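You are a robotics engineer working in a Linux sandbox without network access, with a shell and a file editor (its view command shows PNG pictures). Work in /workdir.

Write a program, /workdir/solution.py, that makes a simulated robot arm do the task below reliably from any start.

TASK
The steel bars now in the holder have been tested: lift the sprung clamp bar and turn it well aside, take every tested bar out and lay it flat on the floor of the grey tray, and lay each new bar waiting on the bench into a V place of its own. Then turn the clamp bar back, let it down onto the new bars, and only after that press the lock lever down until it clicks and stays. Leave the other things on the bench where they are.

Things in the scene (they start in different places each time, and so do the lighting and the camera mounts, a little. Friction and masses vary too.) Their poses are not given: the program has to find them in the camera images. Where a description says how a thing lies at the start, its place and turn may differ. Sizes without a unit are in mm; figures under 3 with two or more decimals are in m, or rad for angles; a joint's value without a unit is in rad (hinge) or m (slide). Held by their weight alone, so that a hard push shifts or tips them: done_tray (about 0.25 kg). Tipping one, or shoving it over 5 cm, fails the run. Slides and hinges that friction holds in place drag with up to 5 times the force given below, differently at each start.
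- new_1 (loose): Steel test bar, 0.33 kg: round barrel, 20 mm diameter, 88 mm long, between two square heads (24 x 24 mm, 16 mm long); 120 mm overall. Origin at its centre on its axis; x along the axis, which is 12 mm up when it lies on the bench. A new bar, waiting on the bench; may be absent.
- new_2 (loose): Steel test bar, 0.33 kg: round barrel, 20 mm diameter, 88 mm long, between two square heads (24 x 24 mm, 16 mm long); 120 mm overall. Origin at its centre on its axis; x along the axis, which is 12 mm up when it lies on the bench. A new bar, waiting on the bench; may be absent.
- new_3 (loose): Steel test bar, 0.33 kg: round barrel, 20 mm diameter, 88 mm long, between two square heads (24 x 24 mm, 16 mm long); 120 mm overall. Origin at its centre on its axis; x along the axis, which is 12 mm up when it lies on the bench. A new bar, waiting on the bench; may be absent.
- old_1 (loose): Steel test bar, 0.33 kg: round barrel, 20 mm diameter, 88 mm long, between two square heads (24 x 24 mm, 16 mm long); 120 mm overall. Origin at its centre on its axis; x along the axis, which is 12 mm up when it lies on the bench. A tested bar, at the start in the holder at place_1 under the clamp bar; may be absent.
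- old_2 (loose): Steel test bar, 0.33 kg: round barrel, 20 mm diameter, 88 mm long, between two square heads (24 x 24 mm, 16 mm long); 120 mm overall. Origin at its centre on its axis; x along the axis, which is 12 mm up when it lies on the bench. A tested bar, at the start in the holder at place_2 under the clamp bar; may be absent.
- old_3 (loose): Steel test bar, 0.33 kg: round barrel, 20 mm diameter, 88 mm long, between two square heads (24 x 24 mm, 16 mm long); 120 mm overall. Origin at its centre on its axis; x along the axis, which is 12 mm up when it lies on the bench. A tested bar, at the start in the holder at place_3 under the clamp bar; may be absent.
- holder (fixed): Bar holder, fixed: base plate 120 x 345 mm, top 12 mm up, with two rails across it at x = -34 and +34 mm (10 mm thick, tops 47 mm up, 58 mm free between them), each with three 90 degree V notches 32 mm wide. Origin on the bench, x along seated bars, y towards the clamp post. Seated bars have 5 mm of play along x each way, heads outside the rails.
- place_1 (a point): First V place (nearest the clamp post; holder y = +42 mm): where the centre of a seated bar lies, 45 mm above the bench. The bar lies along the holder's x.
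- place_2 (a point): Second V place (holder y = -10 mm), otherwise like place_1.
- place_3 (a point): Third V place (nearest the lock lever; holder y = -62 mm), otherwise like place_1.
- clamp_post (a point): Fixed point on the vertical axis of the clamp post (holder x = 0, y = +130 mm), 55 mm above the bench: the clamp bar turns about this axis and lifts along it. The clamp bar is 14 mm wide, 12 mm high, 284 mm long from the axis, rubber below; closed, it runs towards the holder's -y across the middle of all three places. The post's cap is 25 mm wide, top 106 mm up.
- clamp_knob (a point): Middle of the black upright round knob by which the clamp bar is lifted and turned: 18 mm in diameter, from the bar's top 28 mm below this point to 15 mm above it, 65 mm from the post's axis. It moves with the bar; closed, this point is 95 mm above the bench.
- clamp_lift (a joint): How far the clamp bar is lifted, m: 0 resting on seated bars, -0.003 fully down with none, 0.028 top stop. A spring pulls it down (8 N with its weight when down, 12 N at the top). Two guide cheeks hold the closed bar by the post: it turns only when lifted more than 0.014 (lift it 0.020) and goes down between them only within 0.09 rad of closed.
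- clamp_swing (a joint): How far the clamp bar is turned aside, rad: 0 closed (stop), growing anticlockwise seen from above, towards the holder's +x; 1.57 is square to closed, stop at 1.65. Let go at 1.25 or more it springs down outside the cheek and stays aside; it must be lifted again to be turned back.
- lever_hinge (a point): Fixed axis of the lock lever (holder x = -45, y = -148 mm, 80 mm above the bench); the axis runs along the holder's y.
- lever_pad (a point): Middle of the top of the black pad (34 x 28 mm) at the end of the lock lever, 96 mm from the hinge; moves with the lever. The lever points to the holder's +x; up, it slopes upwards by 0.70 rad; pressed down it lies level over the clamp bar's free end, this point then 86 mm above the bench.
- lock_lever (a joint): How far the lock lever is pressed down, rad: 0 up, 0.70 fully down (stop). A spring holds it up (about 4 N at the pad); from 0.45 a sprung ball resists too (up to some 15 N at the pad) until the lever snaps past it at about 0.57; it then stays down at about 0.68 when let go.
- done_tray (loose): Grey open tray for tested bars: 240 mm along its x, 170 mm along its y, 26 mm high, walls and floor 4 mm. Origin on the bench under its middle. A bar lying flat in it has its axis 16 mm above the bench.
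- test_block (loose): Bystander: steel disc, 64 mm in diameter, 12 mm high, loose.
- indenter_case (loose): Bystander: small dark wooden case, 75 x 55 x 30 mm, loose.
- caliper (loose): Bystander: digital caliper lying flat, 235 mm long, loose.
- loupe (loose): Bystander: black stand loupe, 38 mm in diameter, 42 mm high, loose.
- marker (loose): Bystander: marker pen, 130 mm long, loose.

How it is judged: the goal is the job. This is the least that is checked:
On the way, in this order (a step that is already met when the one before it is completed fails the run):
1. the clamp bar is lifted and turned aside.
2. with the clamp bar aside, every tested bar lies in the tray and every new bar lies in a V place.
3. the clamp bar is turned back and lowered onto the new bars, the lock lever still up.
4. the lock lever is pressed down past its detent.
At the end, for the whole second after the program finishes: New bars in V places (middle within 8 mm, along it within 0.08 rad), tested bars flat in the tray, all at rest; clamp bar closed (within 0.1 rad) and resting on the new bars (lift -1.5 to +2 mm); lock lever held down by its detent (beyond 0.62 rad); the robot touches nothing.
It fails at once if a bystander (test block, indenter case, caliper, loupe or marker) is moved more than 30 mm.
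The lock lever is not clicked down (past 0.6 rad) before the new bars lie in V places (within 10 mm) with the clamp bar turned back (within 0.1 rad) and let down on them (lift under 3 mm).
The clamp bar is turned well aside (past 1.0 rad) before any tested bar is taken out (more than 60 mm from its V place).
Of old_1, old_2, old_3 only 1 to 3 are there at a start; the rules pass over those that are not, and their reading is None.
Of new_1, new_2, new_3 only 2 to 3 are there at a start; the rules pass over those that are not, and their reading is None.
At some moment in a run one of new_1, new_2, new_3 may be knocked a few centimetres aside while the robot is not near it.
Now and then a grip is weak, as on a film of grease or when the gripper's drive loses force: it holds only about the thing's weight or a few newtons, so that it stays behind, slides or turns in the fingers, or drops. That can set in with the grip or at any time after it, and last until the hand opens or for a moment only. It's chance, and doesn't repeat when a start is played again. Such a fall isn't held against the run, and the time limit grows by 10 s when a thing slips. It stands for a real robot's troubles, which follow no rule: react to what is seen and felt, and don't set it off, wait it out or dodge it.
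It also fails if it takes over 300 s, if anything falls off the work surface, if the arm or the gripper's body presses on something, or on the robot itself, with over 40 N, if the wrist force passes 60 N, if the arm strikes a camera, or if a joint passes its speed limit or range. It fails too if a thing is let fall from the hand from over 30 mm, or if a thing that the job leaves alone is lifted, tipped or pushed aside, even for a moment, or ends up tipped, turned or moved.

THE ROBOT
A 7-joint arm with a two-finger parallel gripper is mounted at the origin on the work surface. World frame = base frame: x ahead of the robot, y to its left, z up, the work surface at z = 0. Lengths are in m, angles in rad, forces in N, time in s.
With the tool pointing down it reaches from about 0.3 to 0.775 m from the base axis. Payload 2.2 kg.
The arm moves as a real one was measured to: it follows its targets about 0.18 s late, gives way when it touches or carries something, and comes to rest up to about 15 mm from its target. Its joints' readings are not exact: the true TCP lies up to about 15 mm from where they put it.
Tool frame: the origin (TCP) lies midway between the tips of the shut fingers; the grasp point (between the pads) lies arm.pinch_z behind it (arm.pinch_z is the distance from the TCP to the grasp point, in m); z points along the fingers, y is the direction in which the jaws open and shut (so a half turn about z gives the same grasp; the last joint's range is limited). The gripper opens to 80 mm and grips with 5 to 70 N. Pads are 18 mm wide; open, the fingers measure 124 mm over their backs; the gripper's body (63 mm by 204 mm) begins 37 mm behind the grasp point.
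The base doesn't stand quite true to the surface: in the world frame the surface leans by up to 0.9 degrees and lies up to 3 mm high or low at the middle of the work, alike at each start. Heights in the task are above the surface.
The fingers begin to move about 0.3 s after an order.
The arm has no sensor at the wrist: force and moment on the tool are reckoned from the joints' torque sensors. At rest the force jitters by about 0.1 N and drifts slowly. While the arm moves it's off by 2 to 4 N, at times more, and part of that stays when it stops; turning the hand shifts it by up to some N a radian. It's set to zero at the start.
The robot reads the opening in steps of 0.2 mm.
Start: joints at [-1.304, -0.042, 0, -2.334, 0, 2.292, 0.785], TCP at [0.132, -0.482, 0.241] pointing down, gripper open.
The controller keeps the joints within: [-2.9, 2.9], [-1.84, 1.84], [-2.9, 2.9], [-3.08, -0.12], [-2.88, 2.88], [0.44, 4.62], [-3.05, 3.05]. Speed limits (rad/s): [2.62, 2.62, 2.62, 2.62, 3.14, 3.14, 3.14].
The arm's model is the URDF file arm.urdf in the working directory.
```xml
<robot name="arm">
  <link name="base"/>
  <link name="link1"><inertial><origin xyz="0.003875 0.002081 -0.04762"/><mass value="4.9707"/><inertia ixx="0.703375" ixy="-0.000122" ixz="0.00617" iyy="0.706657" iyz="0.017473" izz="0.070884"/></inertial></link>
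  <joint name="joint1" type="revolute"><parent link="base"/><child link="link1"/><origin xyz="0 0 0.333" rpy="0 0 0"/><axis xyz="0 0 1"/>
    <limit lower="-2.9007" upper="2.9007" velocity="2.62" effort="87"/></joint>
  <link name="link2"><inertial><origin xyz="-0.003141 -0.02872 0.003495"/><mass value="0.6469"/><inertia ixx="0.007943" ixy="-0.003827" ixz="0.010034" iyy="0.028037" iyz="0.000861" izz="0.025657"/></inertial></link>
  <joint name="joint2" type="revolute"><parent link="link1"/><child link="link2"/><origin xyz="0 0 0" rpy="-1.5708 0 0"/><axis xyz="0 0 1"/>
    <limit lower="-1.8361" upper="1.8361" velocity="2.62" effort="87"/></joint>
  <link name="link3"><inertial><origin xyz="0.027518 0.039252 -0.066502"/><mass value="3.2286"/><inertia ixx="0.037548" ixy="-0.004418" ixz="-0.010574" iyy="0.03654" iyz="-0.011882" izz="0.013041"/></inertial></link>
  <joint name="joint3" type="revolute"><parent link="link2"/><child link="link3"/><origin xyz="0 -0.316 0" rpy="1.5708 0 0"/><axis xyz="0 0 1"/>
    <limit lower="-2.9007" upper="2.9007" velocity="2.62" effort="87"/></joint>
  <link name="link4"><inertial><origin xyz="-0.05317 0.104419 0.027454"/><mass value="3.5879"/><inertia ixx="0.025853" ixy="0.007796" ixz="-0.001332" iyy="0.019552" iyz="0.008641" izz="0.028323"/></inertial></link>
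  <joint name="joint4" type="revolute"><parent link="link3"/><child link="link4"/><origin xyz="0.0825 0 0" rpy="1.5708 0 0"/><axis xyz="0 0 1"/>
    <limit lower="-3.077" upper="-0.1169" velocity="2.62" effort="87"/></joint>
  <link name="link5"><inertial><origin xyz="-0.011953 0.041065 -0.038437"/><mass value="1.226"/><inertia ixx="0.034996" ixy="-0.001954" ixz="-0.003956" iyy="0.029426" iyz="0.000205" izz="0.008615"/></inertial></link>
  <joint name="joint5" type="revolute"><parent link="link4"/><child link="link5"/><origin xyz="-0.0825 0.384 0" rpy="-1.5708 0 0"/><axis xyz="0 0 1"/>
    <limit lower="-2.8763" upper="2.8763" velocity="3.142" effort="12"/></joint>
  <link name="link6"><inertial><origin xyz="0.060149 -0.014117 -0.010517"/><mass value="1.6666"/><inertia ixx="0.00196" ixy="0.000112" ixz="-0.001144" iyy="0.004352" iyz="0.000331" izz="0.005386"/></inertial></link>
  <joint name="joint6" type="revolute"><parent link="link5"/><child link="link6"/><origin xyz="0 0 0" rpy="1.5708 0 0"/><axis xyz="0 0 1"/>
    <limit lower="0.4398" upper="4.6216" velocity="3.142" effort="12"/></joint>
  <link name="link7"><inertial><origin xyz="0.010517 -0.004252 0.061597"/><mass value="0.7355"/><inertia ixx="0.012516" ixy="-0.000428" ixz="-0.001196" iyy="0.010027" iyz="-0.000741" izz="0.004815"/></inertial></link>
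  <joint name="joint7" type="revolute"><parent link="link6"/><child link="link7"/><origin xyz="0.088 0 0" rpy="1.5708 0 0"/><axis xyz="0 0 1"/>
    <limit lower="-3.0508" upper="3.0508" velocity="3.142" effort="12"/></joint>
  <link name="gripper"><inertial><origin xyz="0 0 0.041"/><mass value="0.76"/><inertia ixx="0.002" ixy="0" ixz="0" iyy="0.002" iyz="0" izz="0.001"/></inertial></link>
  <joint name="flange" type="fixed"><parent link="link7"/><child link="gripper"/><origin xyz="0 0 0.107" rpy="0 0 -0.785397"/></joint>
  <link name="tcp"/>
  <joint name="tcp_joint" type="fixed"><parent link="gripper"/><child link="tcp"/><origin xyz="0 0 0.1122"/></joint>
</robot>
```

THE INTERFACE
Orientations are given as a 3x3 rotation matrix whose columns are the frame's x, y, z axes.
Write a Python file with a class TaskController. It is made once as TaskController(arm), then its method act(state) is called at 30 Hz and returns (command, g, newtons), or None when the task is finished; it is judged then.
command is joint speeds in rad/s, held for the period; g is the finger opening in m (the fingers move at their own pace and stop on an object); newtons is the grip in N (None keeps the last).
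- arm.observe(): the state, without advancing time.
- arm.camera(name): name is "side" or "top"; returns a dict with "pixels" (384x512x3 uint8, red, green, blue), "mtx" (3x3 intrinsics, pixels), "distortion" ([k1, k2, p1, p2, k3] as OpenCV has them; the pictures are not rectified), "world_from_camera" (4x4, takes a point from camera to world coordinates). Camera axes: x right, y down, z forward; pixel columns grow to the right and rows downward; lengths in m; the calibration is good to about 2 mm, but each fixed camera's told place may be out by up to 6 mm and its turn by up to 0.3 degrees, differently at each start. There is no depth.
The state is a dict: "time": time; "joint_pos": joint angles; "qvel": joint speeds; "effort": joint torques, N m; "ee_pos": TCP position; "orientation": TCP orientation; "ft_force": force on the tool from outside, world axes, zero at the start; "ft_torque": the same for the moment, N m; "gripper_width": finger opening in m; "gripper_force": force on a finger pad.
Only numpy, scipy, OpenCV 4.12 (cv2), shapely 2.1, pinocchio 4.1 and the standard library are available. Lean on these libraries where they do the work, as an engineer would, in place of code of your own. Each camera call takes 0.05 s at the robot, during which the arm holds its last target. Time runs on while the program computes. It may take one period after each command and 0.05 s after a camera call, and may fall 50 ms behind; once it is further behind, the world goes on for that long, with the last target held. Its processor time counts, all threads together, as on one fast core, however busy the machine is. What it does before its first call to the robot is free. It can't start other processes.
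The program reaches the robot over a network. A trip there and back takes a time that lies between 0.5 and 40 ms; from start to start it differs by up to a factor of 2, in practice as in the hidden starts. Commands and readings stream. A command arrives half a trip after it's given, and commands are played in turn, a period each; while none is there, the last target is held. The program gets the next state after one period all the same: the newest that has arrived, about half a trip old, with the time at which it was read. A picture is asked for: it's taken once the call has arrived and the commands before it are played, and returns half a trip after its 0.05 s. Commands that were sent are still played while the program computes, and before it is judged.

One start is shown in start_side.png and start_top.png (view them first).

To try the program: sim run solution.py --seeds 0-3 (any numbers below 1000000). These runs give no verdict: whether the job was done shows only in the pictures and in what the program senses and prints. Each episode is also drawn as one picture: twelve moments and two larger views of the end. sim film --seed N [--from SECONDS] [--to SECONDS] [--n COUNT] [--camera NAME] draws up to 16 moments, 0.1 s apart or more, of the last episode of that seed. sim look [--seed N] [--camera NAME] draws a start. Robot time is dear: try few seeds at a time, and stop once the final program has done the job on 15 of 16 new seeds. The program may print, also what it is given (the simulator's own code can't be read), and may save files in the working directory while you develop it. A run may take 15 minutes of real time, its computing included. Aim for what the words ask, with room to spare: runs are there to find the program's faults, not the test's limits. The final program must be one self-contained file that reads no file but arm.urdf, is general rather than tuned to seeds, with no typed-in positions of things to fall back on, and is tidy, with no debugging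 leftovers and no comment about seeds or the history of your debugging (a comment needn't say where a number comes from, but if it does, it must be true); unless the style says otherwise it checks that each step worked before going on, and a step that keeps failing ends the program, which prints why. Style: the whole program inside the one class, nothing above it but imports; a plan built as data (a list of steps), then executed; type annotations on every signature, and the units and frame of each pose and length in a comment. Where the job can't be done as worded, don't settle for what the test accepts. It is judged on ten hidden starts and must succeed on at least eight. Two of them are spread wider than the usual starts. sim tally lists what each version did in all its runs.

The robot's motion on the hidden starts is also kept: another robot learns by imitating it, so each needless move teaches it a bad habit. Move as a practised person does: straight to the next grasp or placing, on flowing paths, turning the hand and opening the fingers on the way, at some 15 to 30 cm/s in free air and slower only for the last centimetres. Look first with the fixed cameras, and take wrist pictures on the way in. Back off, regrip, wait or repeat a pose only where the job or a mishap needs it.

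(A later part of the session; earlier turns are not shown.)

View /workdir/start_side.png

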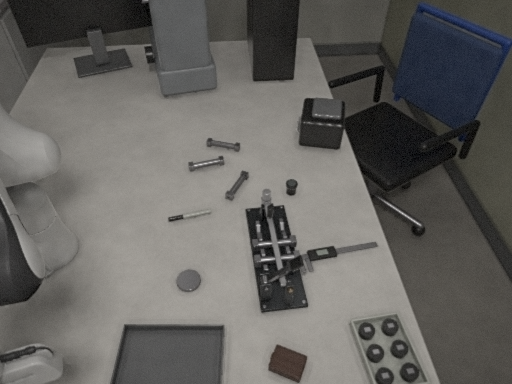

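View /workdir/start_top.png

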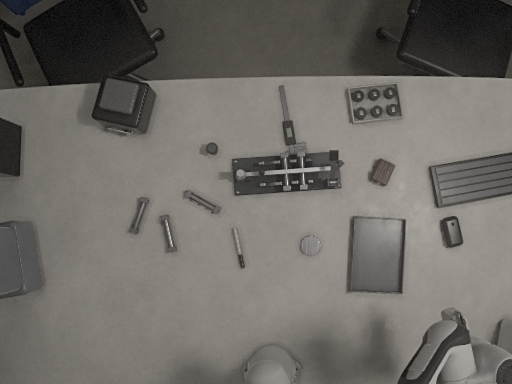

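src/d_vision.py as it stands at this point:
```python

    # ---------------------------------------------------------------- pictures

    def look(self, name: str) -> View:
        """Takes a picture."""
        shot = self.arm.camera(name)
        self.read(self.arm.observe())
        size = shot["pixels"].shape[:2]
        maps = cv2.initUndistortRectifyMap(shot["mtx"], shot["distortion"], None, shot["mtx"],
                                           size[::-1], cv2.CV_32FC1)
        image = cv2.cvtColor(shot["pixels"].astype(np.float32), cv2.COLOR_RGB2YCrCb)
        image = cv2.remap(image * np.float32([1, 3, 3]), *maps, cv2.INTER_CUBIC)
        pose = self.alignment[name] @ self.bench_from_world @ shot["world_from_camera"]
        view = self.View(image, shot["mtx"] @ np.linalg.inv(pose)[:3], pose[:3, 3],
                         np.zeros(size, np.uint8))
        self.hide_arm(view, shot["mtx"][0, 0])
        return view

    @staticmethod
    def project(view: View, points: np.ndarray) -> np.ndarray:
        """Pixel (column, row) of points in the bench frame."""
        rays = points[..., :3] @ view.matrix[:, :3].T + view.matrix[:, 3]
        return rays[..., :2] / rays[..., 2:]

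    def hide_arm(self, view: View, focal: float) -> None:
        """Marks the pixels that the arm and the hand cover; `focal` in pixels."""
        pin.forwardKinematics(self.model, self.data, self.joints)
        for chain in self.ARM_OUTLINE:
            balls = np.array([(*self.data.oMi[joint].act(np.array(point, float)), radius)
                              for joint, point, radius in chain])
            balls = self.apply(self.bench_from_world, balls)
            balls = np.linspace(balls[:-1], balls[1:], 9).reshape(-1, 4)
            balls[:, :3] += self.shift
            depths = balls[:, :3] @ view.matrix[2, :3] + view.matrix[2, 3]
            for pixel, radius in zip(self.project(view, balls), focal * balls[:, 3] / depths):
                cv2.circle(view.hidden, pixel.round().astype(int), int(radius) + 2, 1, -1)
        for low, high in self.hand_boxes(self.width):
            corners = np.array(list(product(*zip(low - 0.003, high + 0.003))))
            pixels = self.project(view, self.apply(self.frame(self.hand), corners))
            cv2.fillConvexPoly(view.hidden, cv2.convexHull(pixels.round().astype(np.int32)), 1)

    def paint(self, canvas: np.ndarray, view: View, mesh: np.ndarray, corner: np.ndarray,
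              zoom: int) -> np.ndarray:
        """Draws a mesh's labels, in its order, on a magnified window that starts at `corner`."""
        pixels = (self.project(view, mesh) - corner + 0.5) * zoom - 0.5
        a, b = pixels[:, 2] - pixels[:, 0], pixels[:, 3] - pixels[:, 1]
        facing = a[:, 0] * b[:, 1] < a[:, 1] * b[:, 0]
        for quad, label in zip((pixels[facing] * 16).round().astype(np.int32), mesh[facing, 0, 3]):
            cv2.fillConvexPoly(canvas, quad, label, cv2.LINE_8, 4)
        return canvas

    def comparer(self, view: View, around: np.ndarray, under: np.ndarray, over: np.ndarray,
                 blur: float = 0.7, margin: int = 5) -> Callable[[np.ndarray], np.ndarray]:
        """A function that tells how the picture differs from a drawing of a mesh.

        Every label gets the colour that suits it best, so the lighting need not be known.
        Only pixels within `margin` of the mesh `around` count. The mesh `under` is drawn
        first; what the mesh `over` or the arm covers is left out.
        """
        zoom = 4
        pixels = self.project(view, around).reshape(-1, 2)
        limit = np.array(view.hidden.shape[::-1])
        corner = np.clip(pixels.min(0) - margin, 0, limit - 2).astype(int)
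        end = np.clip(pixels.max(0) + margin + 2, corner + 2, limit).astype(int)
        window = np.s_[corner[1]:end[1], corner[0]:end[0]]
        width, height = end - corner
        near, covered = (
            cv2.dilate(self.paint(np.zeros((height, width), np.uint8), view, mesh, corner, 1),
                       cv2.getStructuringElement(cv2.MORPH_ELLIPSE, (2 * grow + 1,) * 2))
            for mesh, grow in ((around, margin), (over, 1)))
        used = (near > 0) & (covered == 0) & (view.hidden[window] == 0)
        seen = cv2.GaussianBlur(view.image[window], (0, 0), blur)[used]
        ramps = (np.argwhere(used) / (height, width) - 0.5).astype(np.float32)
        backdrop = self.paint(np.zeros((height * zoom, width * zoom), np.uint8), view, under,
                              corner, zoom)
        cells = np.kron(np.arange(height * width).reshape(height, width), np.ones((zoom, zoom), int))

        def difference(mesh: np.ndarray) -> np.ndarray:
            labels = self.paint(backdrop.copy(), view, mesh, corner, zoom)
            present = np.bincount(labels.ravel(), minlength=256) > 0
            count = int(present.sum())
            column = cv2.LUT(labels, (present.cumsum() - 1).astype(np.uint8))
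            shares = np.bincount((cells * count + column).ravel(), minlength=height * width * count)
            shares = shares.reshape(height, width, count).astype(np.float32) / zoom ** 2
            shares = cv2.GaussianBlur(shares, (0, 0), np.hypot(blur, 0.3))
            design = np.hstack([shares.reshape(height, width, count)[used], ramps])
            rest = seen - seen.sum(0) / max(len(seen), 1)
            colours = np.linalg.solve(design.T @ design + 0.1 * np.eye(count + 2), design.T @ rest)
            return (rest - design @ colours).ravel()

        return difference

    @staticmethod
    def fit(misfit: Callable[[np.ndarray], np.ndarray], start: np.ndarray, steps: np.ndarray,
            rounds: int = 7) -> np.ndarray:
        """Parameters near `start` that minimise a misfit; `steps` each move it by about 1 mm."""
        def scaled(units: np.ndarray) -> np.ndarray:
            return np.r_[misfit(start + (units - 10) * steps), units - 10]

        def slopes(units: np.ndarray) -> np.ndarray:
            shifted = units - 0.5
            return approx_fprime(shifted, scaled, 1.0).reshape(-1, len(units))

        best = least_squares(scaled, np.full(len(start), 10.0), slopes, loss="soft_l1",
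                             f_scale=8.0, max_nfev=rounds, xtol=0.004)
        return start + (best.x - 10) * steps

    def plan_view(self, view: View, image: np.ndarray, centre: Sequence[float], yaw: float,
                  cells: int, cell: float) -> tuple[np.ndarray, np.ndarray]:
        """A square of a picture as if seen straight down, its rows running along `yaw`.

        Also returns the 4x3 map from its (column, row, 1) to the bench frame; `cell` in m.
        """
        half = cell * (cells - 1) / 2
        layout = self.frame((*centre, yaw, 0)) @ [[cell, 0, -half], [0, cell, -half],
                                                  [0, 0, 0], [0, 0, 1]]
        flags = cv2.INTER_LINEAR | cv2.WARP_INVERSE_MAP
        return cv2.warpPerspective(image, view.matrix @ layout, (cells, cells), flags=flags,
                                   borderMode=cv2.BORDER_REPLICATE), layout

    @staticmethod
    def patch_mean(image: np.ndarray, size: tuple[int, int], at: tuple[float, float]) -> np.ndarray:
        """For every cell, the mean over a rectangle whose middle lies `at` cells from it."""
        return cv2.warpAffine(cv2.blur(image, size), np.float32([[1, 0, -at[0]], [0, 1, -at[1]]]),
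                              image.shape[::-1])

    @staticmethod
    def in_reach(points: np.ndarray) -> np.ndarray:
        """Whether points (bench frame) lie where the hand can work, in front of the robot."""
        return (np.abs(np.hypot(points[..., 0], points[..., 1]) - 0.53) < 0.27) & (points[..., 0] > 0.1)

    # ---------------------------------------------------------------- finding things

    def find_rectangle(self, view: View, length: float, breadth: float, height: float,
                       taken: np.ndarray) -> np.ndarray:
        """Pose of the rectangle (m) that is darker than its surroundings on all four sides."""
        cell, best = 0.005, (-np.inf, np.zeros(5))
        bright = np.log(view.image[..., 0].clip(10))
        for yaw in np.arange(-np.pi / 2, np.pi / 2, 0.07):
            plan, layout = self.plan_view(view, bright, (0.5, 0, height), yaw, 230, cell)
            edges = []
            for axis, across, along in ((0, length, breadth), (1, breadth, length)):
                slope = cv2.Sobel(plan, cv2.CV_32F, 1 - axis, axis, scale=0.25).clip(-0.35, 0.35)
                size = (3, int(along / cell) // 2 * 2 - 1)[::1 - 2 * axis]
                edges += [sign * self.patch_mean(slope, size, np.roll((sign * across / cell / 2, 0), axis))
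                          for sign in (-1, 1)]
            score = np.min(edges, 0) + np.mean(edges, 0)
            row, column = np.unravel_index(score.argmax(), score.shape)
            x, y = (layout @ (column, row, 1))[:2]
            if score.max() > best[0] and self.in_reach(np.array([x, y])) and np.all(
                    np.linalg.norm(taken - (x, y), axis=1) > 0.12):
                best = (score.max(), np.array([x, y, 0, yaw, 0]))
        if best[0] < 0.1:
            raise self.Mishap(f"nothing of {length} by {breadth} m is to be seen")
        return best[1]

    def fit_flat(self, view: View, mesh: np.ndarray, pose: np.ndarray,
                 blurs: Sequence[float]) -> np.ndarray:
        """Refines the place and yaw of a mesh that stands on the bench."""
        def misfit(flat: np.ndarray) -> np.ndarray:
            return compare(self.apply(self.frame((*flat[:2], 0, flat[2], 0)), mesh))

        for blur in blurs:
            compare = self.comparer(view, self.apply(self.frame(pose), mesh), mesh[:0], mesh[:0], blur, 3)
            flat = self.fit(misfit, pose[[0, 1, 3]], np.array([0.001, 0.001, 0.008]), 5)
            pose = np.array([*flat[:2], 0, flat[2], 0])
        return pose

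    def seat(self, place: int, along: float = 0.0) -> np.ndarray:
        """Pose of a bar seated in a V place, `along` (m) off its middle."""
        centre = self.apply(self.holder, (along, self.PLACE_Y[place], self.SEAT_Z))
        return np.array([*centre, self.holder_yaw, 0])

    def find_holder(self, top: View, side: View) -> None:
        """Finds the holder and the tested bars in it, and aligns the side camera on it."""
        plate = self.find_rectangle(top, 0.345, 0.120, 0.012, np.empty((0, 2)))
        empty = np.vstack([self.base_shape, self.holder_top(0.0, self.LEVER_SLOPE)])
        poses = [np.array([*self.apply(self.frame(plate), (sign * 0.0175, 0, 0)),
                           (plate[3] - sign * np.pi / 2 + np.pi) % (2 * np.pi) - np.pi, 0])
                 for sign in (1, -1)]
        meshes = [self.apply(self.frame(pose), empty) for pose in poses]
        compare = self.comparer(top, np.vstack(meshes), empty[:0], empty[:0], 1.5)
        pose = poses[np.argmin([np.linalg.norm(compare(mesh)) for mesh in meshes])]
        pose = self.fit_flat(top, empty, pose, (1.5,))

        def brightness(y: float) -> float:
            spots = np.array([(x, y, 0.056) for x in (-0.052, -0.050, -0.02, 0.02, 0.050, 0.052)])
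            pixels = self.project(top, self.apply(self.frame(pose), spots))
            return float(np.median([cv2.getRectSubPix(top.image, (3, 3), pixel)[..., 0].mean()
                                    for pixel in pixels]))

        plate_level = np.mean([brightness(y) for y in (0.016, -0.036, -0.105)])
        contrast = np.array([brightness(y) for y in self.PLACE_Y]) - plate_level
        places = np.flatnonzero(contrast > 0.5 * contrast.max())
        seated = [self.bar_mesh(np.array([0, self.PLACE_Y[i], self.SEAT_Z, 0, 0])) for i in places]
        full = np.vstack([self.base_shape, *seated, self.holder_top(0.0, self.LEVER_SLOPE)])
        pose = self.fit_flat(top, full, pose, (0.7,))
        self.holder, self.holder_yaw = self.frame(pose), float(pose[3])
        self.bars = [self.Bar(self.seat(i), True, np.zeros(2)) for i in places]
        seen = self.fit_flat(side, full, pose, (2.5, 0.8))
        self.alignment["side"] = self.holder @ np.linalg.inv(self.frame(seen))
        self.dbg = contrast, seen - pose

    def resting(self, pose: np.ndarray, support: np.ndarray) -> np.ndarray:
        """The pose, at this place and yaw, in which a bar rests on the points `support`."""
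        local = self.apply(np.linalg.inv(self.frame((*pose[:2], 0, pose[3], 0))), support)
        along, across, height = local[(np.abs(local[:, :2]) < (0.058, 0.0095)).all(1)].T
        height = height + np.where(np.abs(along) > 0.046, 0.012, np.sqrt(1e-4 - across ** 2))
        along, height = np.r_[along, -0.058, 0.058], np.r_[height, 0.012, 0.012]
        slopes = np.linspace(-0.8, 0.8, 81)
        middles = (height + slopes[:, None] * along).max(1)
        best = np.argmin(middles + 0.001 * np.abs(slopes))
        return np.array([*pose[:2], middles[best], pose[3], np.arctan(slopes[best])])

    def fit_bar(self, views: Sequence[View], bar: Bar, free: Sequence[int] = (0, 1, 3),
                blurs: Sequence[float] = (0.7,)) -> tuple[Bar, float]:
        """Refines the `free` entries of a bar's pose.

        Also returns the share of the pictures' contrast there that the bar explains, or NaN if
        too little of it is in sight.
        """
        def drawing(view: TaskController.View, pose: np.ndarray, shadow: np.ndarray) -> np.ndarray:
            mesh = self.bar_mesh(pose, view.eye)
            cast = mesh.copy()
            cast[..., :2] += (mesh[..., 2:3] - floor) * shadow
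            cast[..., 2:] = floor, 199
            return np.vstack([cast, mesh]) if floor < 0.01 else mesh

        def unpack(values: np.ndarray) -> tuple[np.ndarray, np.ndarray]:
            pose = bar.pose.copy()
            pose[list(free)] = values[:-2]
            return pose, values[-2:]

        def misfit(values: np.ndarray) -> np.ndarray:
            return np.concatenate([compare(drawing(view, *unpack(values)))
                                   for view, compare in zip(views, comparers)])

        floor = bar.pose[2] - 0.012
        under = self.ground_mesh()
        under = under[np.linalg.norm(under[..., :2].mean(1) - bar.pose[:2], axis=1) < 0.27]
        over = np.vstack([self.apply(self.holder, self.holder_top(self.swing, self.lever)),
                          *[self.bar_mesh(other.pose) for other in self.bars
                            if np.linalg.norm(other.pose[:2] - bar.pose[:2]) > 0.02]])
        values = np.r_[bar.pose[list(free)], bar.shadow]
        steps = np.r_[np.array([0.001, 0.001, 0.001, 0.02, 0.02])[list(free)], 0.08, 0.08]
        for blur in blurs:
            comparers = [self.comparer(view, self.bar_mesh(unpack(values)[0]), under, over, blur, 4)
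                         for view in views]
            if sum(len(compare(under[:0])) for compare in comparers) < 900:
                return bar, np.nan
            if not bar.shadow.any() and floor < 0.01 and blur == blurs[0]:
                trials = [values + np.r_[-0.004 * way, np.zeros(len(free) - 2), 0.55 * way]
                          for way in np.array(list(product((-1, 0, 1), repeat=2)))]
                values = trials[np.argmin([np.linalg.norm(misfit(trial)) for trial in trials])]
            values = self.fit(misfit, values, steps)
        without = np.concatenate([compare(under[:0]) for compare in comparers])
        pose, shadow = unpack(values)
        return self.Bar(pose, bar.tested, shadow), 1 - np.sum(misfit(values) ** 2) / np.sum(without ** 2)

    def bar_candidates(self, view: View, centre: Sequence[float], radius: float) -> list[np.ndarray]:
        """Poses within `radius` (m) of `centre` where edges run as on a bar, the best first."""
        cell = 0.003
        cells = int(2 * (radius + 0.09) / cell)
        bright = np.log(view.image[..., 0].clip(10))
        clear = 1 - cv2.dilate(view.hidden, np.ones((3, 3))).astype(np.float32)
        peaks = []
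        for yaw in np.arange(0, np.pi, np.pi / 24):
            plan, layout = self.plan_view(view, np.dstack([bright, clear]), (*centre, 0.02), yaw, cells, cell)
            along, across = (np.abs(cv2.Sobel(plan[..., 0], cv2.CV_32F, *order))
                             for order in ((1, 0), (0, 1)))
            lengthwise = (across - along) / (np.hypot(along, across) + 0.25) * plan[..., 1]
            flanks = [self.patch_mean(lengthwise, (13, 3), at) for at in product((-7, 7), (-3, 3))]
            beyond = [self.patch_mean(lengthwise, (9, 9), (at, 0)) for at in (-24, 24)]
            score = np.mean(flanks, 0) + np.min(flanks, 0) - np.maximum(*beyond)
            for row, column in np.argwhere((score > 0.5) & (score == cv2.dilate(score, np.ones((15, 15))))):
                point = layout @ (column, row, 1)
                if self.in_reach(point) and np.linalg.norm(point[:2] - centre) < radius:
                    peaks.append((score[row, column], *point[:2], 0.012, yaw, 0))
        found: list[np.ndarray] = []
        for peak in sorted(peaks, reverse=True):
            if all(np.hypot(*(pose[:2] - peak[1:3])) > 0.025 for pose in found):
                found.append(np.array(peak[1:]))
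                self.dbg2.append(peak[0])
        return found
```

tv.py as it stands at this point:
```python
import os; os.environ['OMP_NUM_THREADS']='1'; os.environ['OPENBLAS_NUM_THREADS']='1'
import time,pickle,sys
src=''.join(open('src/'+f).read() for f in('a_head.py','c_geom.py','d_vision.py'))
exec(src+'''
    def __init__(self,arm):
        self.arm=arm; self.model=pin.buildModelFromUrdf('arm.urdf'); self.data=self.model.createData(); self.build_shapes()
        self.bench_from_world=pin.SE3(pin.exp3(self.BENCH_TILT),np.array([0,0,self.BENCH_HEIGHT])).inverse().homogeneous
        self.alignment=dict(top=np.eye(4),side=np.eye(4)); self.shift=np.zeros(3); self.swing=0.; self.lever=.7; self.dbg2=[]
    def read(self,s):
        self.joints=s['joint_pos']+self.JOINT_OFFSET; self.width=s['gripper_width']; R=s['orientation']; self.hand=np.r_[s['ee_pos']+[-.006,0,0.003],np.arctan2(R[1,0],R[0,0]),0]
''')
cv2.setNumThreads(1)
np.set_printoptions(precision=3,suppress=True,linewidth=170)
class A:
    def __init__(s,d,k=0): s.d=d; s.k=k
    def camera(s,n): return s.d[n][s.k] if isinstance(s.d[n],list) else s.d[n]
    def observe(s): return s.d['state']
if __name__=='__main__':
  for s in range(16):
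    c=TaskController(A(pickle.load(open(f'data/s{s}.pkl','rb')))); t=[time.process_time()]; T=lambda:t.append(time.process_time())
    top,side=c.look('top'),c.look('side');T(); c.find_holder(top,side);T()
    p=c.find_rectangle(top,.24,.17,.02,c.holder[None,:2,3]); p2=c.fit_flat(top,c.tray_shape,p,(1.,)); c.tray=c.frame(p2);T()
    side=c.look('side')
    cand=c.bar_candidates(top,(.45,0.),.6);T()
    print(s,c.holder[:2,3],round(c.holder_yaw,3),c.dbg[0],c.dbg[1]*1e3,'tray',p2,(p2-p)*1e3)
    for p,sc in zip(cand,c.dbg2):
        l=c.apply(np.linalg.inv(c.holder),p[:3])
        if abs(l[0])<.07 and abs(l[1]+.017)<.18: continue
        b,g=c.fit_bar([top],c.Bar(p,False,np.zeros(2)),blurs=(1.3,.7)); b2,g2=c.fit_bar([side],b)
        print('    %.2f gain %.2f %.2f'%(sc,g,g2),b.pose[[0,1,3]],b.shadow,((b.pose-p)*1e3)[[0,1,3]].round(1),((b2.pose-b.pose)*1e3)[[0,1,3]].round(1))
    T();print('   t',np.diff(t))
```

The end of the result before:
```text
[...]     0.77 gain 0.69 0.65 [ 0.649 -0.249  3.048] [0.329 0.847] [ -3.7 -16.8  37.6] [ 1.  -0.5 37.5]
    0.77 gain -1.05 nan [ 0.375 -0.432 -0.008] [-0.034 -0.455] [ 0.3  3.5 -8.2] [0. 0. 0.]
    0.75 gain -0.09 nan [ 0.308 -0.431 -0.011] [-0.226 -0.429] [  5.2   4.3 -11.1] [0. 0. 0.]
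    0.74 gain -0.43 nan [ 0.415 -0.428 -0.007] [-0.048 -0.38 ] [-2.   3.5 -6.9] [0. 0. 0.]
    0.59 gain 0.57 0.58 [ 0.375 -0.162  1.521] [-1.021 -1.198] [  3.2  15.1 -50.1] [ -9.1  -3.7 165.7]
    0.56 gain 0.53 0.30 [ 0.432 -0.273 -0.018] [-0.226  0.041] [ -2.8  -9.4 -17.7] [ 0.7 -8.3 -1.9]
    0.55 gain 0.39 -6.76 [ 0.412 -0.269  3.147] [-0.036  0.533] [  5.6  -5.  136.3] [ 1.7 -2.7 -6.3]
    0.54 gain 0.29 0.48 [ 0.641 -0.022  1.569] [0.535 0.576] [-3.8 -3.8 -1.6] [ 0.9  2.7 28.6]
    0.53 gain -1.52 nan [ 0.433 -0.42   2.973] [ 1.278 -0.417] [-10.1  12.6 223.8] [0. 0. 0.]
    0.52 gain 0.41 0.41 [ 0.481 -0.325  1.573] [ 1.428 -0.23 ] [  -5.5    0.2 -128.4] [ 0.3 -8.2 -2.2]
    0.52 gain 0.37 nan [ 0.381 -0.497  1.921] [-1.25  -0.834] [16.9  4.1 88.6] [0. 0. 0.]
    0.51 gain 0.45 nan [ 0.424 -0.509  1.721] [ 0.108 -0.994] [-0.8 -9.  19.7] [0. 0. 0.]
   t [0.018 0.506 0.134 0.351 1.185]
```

```bash
cd /workdir; python - <<'E'
s=open('src/d_vision.py').read()
a=s.index('    def fit_bar'); b=s.index('    def bar_candidates')
s=s[:a]+'''    def snap_to_edges(self, views: Sequence[View], pose: np.ndarray) -> np.ndarray:
        """The pose, within 12 mm and 0.15 rad, at which a bar's outline lies best on edges."""
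        shifts = np.array(list(product(np.linspace(-0.012, 0.012, 17), repeat=2)))
        turns = np.linspace(-0.15, 0.15, 11)
        scores = np.zeros((len(turns), len(shifts)))
        for view in views:
            local_eye = self.apply(np.linalg.inv(self.frame(pose)), view.eye)
            flank = 0.010 * np.array([0, local_eye[2], -local_eye[1]]) / np.hypot(*local_eye[1:])
            lines = [(sign * flank - (0.04, 0, 0), sign * flank + (0.04, 0, 0)) for sign in (-1, 1)]
            for x in (-0.060, 0.044):
                rim = [(x, -0.012), (x + 0.016, -0.012), (x + 0.016, 0.012), (x, 0.012)]
                lines += [((*rim[i - 1], 0.012), (*rim[i], 0.012)) for i in range(4)]
            middle = self.project(view, pose[:3])
            image = cv2.getRectSubPix(view.image, (81, 81), middle)
            clear = cv2.getRectSubPix(1 - view.hidden, (81, 81), middle)[..., None]
            slopes = [cv2.Sobel(image, cv2.CV_32F, *order) * clear / np.median(image[..., 0])
                      for order in ((1, 0), (0, 1))]
            moves = self.project(view, pose[:3] + np.c_[shifts, 0 * shifts[:, 0]]) - middle + 40
            for line, weight in zip(np.array(lines), (2, 2) + (1,) * 8):
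                points = np.linspace(*line, 2 + 3 * weight)[1:-1]
                pixels = np.array([self.project(view, self.apply(self.frame(pose + (0, 0, 0, turn, 0)), points))
                                   for turn in turns]) - middle
                run = pixels[len(turns) // 2, -1] - pixels[len(turns) // 2, 0]
                across = ((slopes[0] * run[1] - slopes[1] * run[0]) / np.hypot(*run)).astype(np.float32)
                spots = (pixels.reshape(-1, 1, 2) + moves).astype(np.float32)
                edge = cv2.remap(across, spots, None, cv2.INTER_LINEAR)
                edge = np.linalg.norm(edge.reshape(len(turns), -1, len(shifts), 3).mean(1), axis=-1)
                scores += weight * edge / (edge + 0.8)
        turn, shift = np.unravel_index(scores.argmax(), scores.shape)
        return pose + (*shifts[shift], 0, turns[turn], 0)

    def fit_bar(self, views: Sequence[View], bar: Bar,
                free: Sequence[int] = (0, 1, 3)) -> tuple[Bar, float]:
        """Refines the `free` entries of a bar's pose and rates the match.

        The rating is the share that the bar explains of what a long plain rod leaves
        unexplained: near 0 if no bar is there, NaN if too little of it is in sight.
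        """
        def drawing(mesh: np.ndarray, shadow: np.ndarray) -> np.ndarray:
            cast = mesh.copy()
            cast[..., :2] += (mesh[..., 2:3] - floor) * shadow
            cast[..., 2:] = floor, 199
            return np.vstack([cast, mesh]) if floor < 0.01 else mesh

        def pose_of(values: np.ndarray) -> np.ndarray:
            pose = bar.pose.copy()
            pose[list(free)] = values[:-2]
            return pose

        def misfit(values: np.ndarray) -> np.ndarray:
            return np.concatenate([compare(drawing(self.bar_mesh(pose_of(values), view.eye), values[-2:]))
                                   for view, compare in zip(views, comparers)])

        floor = bar.pose[2] - 0.012
        under = self.ground_mesh()
        under = under[np.linalg.norm(under[..., :2].mean(1) - bar.pose[:2], axis=1) < 0.27]
        over = np.vstack([self.apply(self.holder, self.holder_top(self.swing, self.lever)),
                          *[self.bar_mesh(other.pose) for other in self.bars
                            if np.linalg.norm(other.pose[:2] - bar.pose[:2]) > 0.02]])
        comparers = [self.comparer(view, self.bar_mesh(bar.pose), under, over) for view in views]
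        if sum(len(compare(under[:0])) for compare in comparers) < 900:
            return bar, np.nan
        values = np.r_[bar.pose[list(free)], bar.shadow]
        if floor < 0.01 and not bar.shadow.any():
            trials = [np.r_[values[:-2], 0.6 * np.cos(way), 0.6 * np.sin(way)] for way in np.arange(8) * np.pi / 4]
            values = trials[np.argmin([np.linalg.norm(misfit(trial)) for trial in trials])]
        steps = np.r_[np.array([0.001, 0.001, 0.001, 0.02, 0.02])[list(free)], 0.08, 0.08]
        values = self.fit(misfit, values, steps)
        rod = self.apply(self.frame(pose_of(values)), self.bar_shape[:12] * (2.5, 1, 1, 1))
        rest = np.concatenate([compare(drawing(rod, values[-2:])) for compare in comparers])
        without = np.concatenate([compare(under[:0]) for compare in comparers])
        self.g0=1 - np.sum(misfit(values) ** 2) / np.sum(without ** 2)
        return (self.Bar(pose_of(values), bar.tested, values[-2:]),
                1 - np.sum(misfit(values) ** 2) / np.sum(rest ** 2))

'''+s[b:]
s=s.replace('''taken: np.ndarray) -> np.ndarray:
        """Pose of the rectangle (m) that is darker than its surroundings on all four sides."""''','''taken: np.ndarray) -> np.ndarray:
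        """Pose of the rectangle (m) that is darker than its surroundings on all four sides.

        The mesh `taken` is not it.
        """''')
s=s.replace('''        for yaw in np.arange(-np.pi / 2, np.pi / 2, 0.07):''','''        free = self.paint(np.zeros_like(view.hidden), view, taken, np.zeros(2), 1) == 0
        bright[~free] = np.median(bright)
        for yaw in np.arange(-np.pi / 2, np.pi / 2, 0.07):''')
s=s.replace(''' and np.all(
                    np.linalg.norm(taken - (x, y), axis=1) > 0.12):''',':').replace("0.012, np.empty((0, 2)))","0.012, self.base_shape[:0])").replace("score > 0.5)","score > 0.8)")
s=s.replace("margin: int = 5","margin: int = 4")
open('src/d_vision.py','w').write(s)
s=open('tv.py').read()
s=s[:s.index("if __name__")]+'''
def one(s):
    c=TaskController(A(pickle.load(open(f'data/s{s}.pkl','rb')))); t=[time.process_time()]; T=lambda:t.append(time.process_time())
    top,side=c.look('top'),c.look('side');T(); c.find_holder(top,side);T()
    p=c.find_rectangle(top,.24,.17,.02,c.apply(c.holder,c.base_shape)); p2=c.fit_flat(top,c.tray_shape,p,(1.,)); c.tray=c.frame(p2);T()
    side=c.look('side')
    cand=c.bar_candidates(top,(.45,0.),.6);T()
    o=f'{s} tray {p2[[0,1,3]]}'; fa=[]; ims=[]
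    for p,sc in zip(cand,c.dbg2):
        l=c.apply(np.linalg.inv(c.holder),p[:3])
        if abs(l[0])<.07 and abs(l[1]+.017)<.18: continue
        e=c.snap_to_edges([top,side],p)
        b,g=c.fit_bar([top,side],c.Bar(e,False,np.zeros(2))); g0=c.g0
        if p[1]>.17 and sc>1.1:
            b1,g1=c.fit_bar([top],b); b2,g2=c.fit_bar([side],b); f=lambda x:((x-b.pose)*1e3)[[0,1,3]].round(1)
            o+='\\n   %.2f g %.2f %.2f | %.2f %.2f'%(sc,g0,g,g1,g2)+f' sh{b.shadow.round(1)} e{f(e)} t{f(b1.pose)} s{f(b2.pose)}'
            u=c.project(top,b.pose[:3]); im=cv2.cvtColor(cv2.resize(cv2.getRectSubPix(top.image[...,0].copy(),(56,56),u),None,fx=5,fy=5,interpolation=cv2.INTER_CUBIC).clip(0,255).astype(np.uint8),cv2.COLOR_GRAY2BGR)
            for k in(17,23): cv2.polylines(im,[((c.project(top,c.bar_mesh(b.pose)[k])-u)*5+139.5).round().astype(np.int32)],1,(0,0,255))
            ims.append(im)
        else: fa.append((round(g,2),round(g0,2),round(sc,2)))
    T(); return o+'\\n   false '+str(np.array(sorted(fa)[::-1][:3]).round(2).tolist())+f' t {np.diff(t).round(1)}',ims
if __name__=='__main__':
  from multiprocessing import Pool
  R=Pool(4).map(one,range(16)); ims=sum([r[1] for r in R],[])
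  for r in R: print(r[0])
  ims+=[ims[0]*0]*(-len(ims)%7); cv2.imwrite('z.png',np.vstack([np.hstack(ims[i:i+7]) for i in range(0,len(ims),7)]))
'''
open('tv.py','w').write(s)
E
python tv.py
```

View /workdir/z.png

```text
0 tray [ 0.45  -0.372 -0.13 ]
   1.63 g 0.84 0.59 | 0.55 0.83 sh[-0.1  0.5] e[   0.7    0.3 -145.3] t[ 1.5 -2.3 -2.9] s[-3.7  8.9 12.2]
   1.41 g 0.87 0.72 | 0.68 0.91 sh[ 0.1 -0.2] e[  0.5  -4.1 -79. ] t[1.2 1.9 0.7] s[-4.5  4.  14.3]
   false [[0.73, 0.8, 0.88], [0.72, 0.45, 0.81], [0.49, 0.78, 1.09]] t [0.  0.5 0.1 0.3 0.7]
1 tray [ 0.413 -0.324  0.027]
   1.51 g 0.91 0.83 | 0.84 0.92 sh[ 0.7 -0.1] e[-2.3 -2.4 -4.4] t[ 0.2  3.8 -0.2] s[ 0.4 -0.6  0.7]
   1.49 g 0.91 0.82 | 0.81 0.90 sh[ 0.8 -0.2] e[ 0.7 -2.   9.8] t[ 0.8  1.9 -1.4] s[-0.2 -1.   3.1]
   1.49 g 0.80 0.49 | 0.55 0.63 sh[-0.7  0.4] e[  -0.6   -4.5 -106. ] t[ 1.5 -0.1  0.4] s[-3.8  3.1 10.9]
   false [[0.76, -0.11, 0.96], [0.57, 0.84, 1.17], [0.54, 0.79, 1.17]] t [0.  0.6 0.1 0.3 0.8]
2 tray [ 0.531 -0.354  0.017]
   1.70 g 0.87 0.67 | 0.63 0.85 sh[0.  0.8] e[   4.1    0.5 -107.7] t[-1.4 -0.6  7.3] s[4. 8. 5.]
   1.45 g 0.94 0.91 | 0.85 0.94 sh[-0.2 -0.7] e[1.7 0.3 0.2] t[-0.7  0.6 -5.3] s[ 0.1 -0.3  3.1]
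   1.43 g 0.92 0.87 | 0.82 0.90 sh[-0.1 -0.7] e[ 0.4  0.9 -1.5] t[-0.3  0.2  2.6] s[ 0.  -0.2 -0.2]
   false [[0.5, 0.49, 0.88], [0.45, 0.85, 1.28], [0.41, 0.47, 1.06]] t [0.  0.6 0.1 0.4 0.7]
3 tray [ 0.504 -0.397  0.047]
   1.58 g 0.89 0.73 | 0.55 0.86 sh[-0.4 -0. ] e[   1.3   -4.6 -136.2] t[ -0.2   1.  -15.4] s[ 1.2  2.5 23.5]
   1.51 g 0.89 0.73 | 0.58 0.89 sh[-0.3  0. ] e[  1.2  -1.4 -84.9] t[-2.3 -2.6 -8.6] s[0.6 4.8 5.8]
   false [[0.78, -0.15, 0.8], [0.54, 0.62, 1.13], [0.52, 0.77, 0.89]] t [0.  0.5 0.1 0.3 0.6]
4 tray [ 0.346 -0.239 -0.1  ]
   1.51 g 0.92 0.88 | 0.84 0.94 sh[0.9 0.2] e[ -0.4   0.2 -29. ] t[  0.6  -0.5 -11.7] s[-0.4  0.7 10.1]
   1.44 g 0.97 0.91 | 0.89 0.94 sh[0.8 0.3] e[  0.2  -2.2 -44.7] t[ 1.6  0.2 -0.9] s[-1.   0.4 -4.2]
   false [[0.81, 0.59, 0.87], [0.75, 0.79, 0.83], [0.73, 0.75, 0.82]] t [0.  0.4 0.1 0.3 0.8]
5 tray [ 0.354 -0.428 -0.045]
   1.40 g 0.93 0.89 | 0.83 0.91 sh[ 0.1 -0.5] e[-0.2  0.9 23.7] t[ 0.1 -2.2  0.5] s[-0.1  0.1  0.4]
   1.33 g 0.85 0.56 | 0.67 0.82 sh[-0.1  0.4] e[  0.7  -1.9 114.4] t[ 0.5 -2.   4.8] s[-5.3  9.2 -5.6]
   false [[0.7, 0.8, 0.86], [0.65, 0.6, 0.88], [0.61, 0.64, 0.84]] t [0.  0.4 0.2 0.4 0.8]
6 tray [ 0.521 -0.314  0.042]
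   1.45 g 0.93 0.90 | 0.86 0.93 sh[0.6 0.1] e[-0.   0.4 -7.4] t[  0.2   0.4 -12.1] s[-0.2 -0.3 13.4]
   1.31 g 0.95 0.85 | 0.76 0.91 sh[0.6 0. ] e[  0.4   0.2 -22.1] t[-0.8  0.7  2.8] s[ 0.   0.  -3.6]
   false [[0.67, 0.72, 0.91], [0.58, 0.63, 1.01], [0.55, 0.84, 1.09]] t [0.  0.5 0.1 0.3 0.4]
7 tray [ 0.365 -0.373 -0.171]
   1.41 g 0.93 0.88 | 0.88 0.90 sh[-0.7 -0.1] e[  2.7  -3.7 -27.6] t[ 0.4  0.2 -1.7] s[-0.2  0.1  0.9]
   1.40 g 0.96 0.90 | 0.88 0.92 sh[-0.8 -0.1] e[-0.3  0.2 -5.8] t[ 0.6 -0.2  2.2] s[-0.   0.2 -2.9]
   1.34 g 0.94 0.87 | 0.84 0.90 sh[-0.7  0. ] e[ 0.  -0.  -1.1] t[-0.3  0.3  5.8] s[ -0.1  -0.6 -15.5]
   false [[0.54, 0.63, 0.97], [0.51, 0.63, 1.1], [0.44, 0.83, 1.32]] t [0.  0.5 0.1 0.4 0.5]
8 tray [ 0.456 -0.359  0.06 ]
   1.38 g 0.84 0.66 | 0.68 0.71 sh[-0.1 -0.3] e[-0.1  0.4 10.5] t[0.4 0.3 0.6] s[-0.4 -3.3 -2.1]
   1.20 g 0.88 0.74 | 0.75 0.88 sh[0.8 0.2] e[  1.1  -9.3 -22.1] t[ 0.4  2.2 19.2] s[-0.2 -1.  -9.9]
   false [[0.75, 0.77, 0.93], [0.65, -1.01, 0.81], [0.63, 0.7, 1.13]] t [0.  0.7 0.1 0.4 0.6]
9 tray [ 0.392 -0.269 -0.074]
   1.42 g 0.73 0.46 | 0.44 0.57 sh[-0.3  0.8] e[ 2.5  1.4 55. ] t[-0.3  0.1 -6.6] s[ 0.2 -1.8  2.5]
   1.40 g 0.93 0.85 | 0.84 0.88 sh[ 0.3 -0.5] e[-0.2 -0.5 12.8] t[0. 0. 0.] s[ 0.3  1.8 -8.6]
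   1.32 g 0.92 0.79 | 0.84 0.81 sh[ 0.3 -0.5] e[-4.6 -3.7 11. ] t[0.6 1.8 5.6] s[  1.1   1.7 -16.3]
   false [[0.44, 0.11, 1.06], [0.39, 0.82, 1.3], [0.39, 0.44, 0.93]] t [0.  0.7 0.2 0.4 0.7]
10 tray [ 0.463 -0.397  0.022]
   1.51 g 0.94 0.85 | 0.83 0.92 sh[ 0.5 -0.3] e[ 0.9 -0.3 -5.9] t[ 0.3 -0.9 -3.2] s[-0.5  2.5  4. ]
   1.42 g 0.95 0.86 | 0.86 0.89 sh[ 0.5 -0.4] e[ 0.2 -1.1 -7.3] t[0. 0. 0.] s[-0.5  1.1 -3.1]
   1.39 g 0.96 0.87 | 0.85 0.91 sh[ 0.5 -0.5] e[  0.1  -2.3 -41.5] t[0. 0. 0.] s[ 0.2  0.4 -6.9]
   false [[0.79, 0.51, 0.93], [0.75, 0.72, 0.81], [0.51, 0.54, 0.82]] t [0.  0.5 0.1 0.3 0.8]
11 tray [ 0.402 -0.416  0.073]
   1.58 g 0.86 0.74 | 0.76 0.80 sh[0.5 0.6] e[ -0.8  -1.3 -14.1] t[-0.9 -0.8  0.3] s[ 1.5  4.7 -9.7]
   1.49 g 0.92 0.81 | 0.78 0.88 sh[0.4 0.2] e[-1.5 -1.8  3.8] t[-0.5 -1.5  4.9] s[ 0.1  1.8 -1.6]
   false [[0.7, 0.23, 0.92], [0.6, 0.67, 1.23], [0.47, 0.87, 1.32]] t [0.  0.6 0.1 0.3 0.4]
12 tray [ 0.375 -0.392  0.095]
   1.47 g 0.78 0.62 | 0.45 0.91 sh[-0.3 -0. ] e[ 2.3  1.  11.6] t[ 1.4 -0.4  5.2] s[ -2.5  -2.3 -10.9]
   1.41 g 0.92 0.85 | 0.83 0.89 sh[-0.2  1.1] e[ -3.    2.4 -56. ] t[ 1.6 -0.3 -0.8] s[-0.8  0.5  2. ]
   1.15 g 0.65 0.44 | 0.38 0.77 sh[-0.6  0. ] e[ 1.4 -0.4  5.5] t[2.2 0.6 4.3] s[-4.8 -3.2 -8.7]
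   false [[0.74, 0.38, 0.91], [0.71, 0.74, 0.88], [0.69, 0.63, 0.96]] t [0.  0.4 0.1 0.3 0.7]
13 tray [ 0.391 -0.427 -0.016]
   1.42 g 0.92 0.86 | 0.91 0.82 sh[-0.  -0.4] e[-2.   0.1 -3.8] t[0.1 0.1 2.6] s[  0.3   0.  -14.5]
   1.39 g 0.93 0.85 | 0.85 0.90 sh[-0.2 -0.5] e[-2.8 -2.1 63.5] t[0. 0. 0.] s[  0.9   3.2 -14.5]
   1.37 g 0.92 0.85 | 0.92 0.73 sh[-0.  -0.5] e[-2.5 -4.1 92.5] t[0. 0. 0.] s[  1.    0.7 -17.2]
   false [[0.63, 0.65, 0.98], [0.6, 0.49, 0.87], [0.47, 0.76, 1.13]] t [0.  0.5 0.1 0.4 0.7]
14 tray [ 0.498 -0.389  0.171]
   1.51 g 0.93 0.88 | 0.85 0.91 sh[-0.7  0.4] e[ 1.  -0.1  1.9] t[ 0.   0.1 -0.1] s[-0.4 -0.3 -3.7]
   1.48 g 0.94 0.82 | 0.79 0.90 sh[-0.5  0.4] e[ 0.9  0.2 -9. ] t[ 0.7  0.1 -3.2] s[ 0.  -1.1  5.8]
   1.44 g 0.95 0.80 | 0.83 0.82 sh[-0.4  0.4] e[ 0.4  0.  42.9] t[ 0.4  0.4 -5.5] s[-0.3 -0.8  3.6]
   false [[0.75, 0.77, 0.82], [0.59, 0.65, 1.14], [0.57, 0.65, 0.87]] t [0.  0.6 0.2 0.5 0.7]
15 tray [ 0.371 -0.353  0.004]
   1.57 g 0.83 0.69 | 0.68 0.79 sh[-0.2 -0.3] e[ 0.   0.7 -5.4] t[ 0.   0.2 -0.1] s[-0.8 -2.7 -4.4]
   1.37 g 0.92 0.84 | 0.72 0.92 sh[-0.5  0.6] e[-0.7  1.2 23.1] t[-0.8  0.1 -0.2] s[ 0.1 -0.2  0.7]
   1.35 g 0.89 0.77 | 0.65 0.92 sh[-0.2  0. ] e[ 0.7  1.8 -0.7] t[0.2 0.6 5.3] s[-1.  -3.1 -8.2]
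   false [[0.6, 0.78, 1.01], [0.6, 0.67, 1.31], [0.56, 0.87, 1.28]] t [0.  0.5 0.1 0.3 0.5]
```

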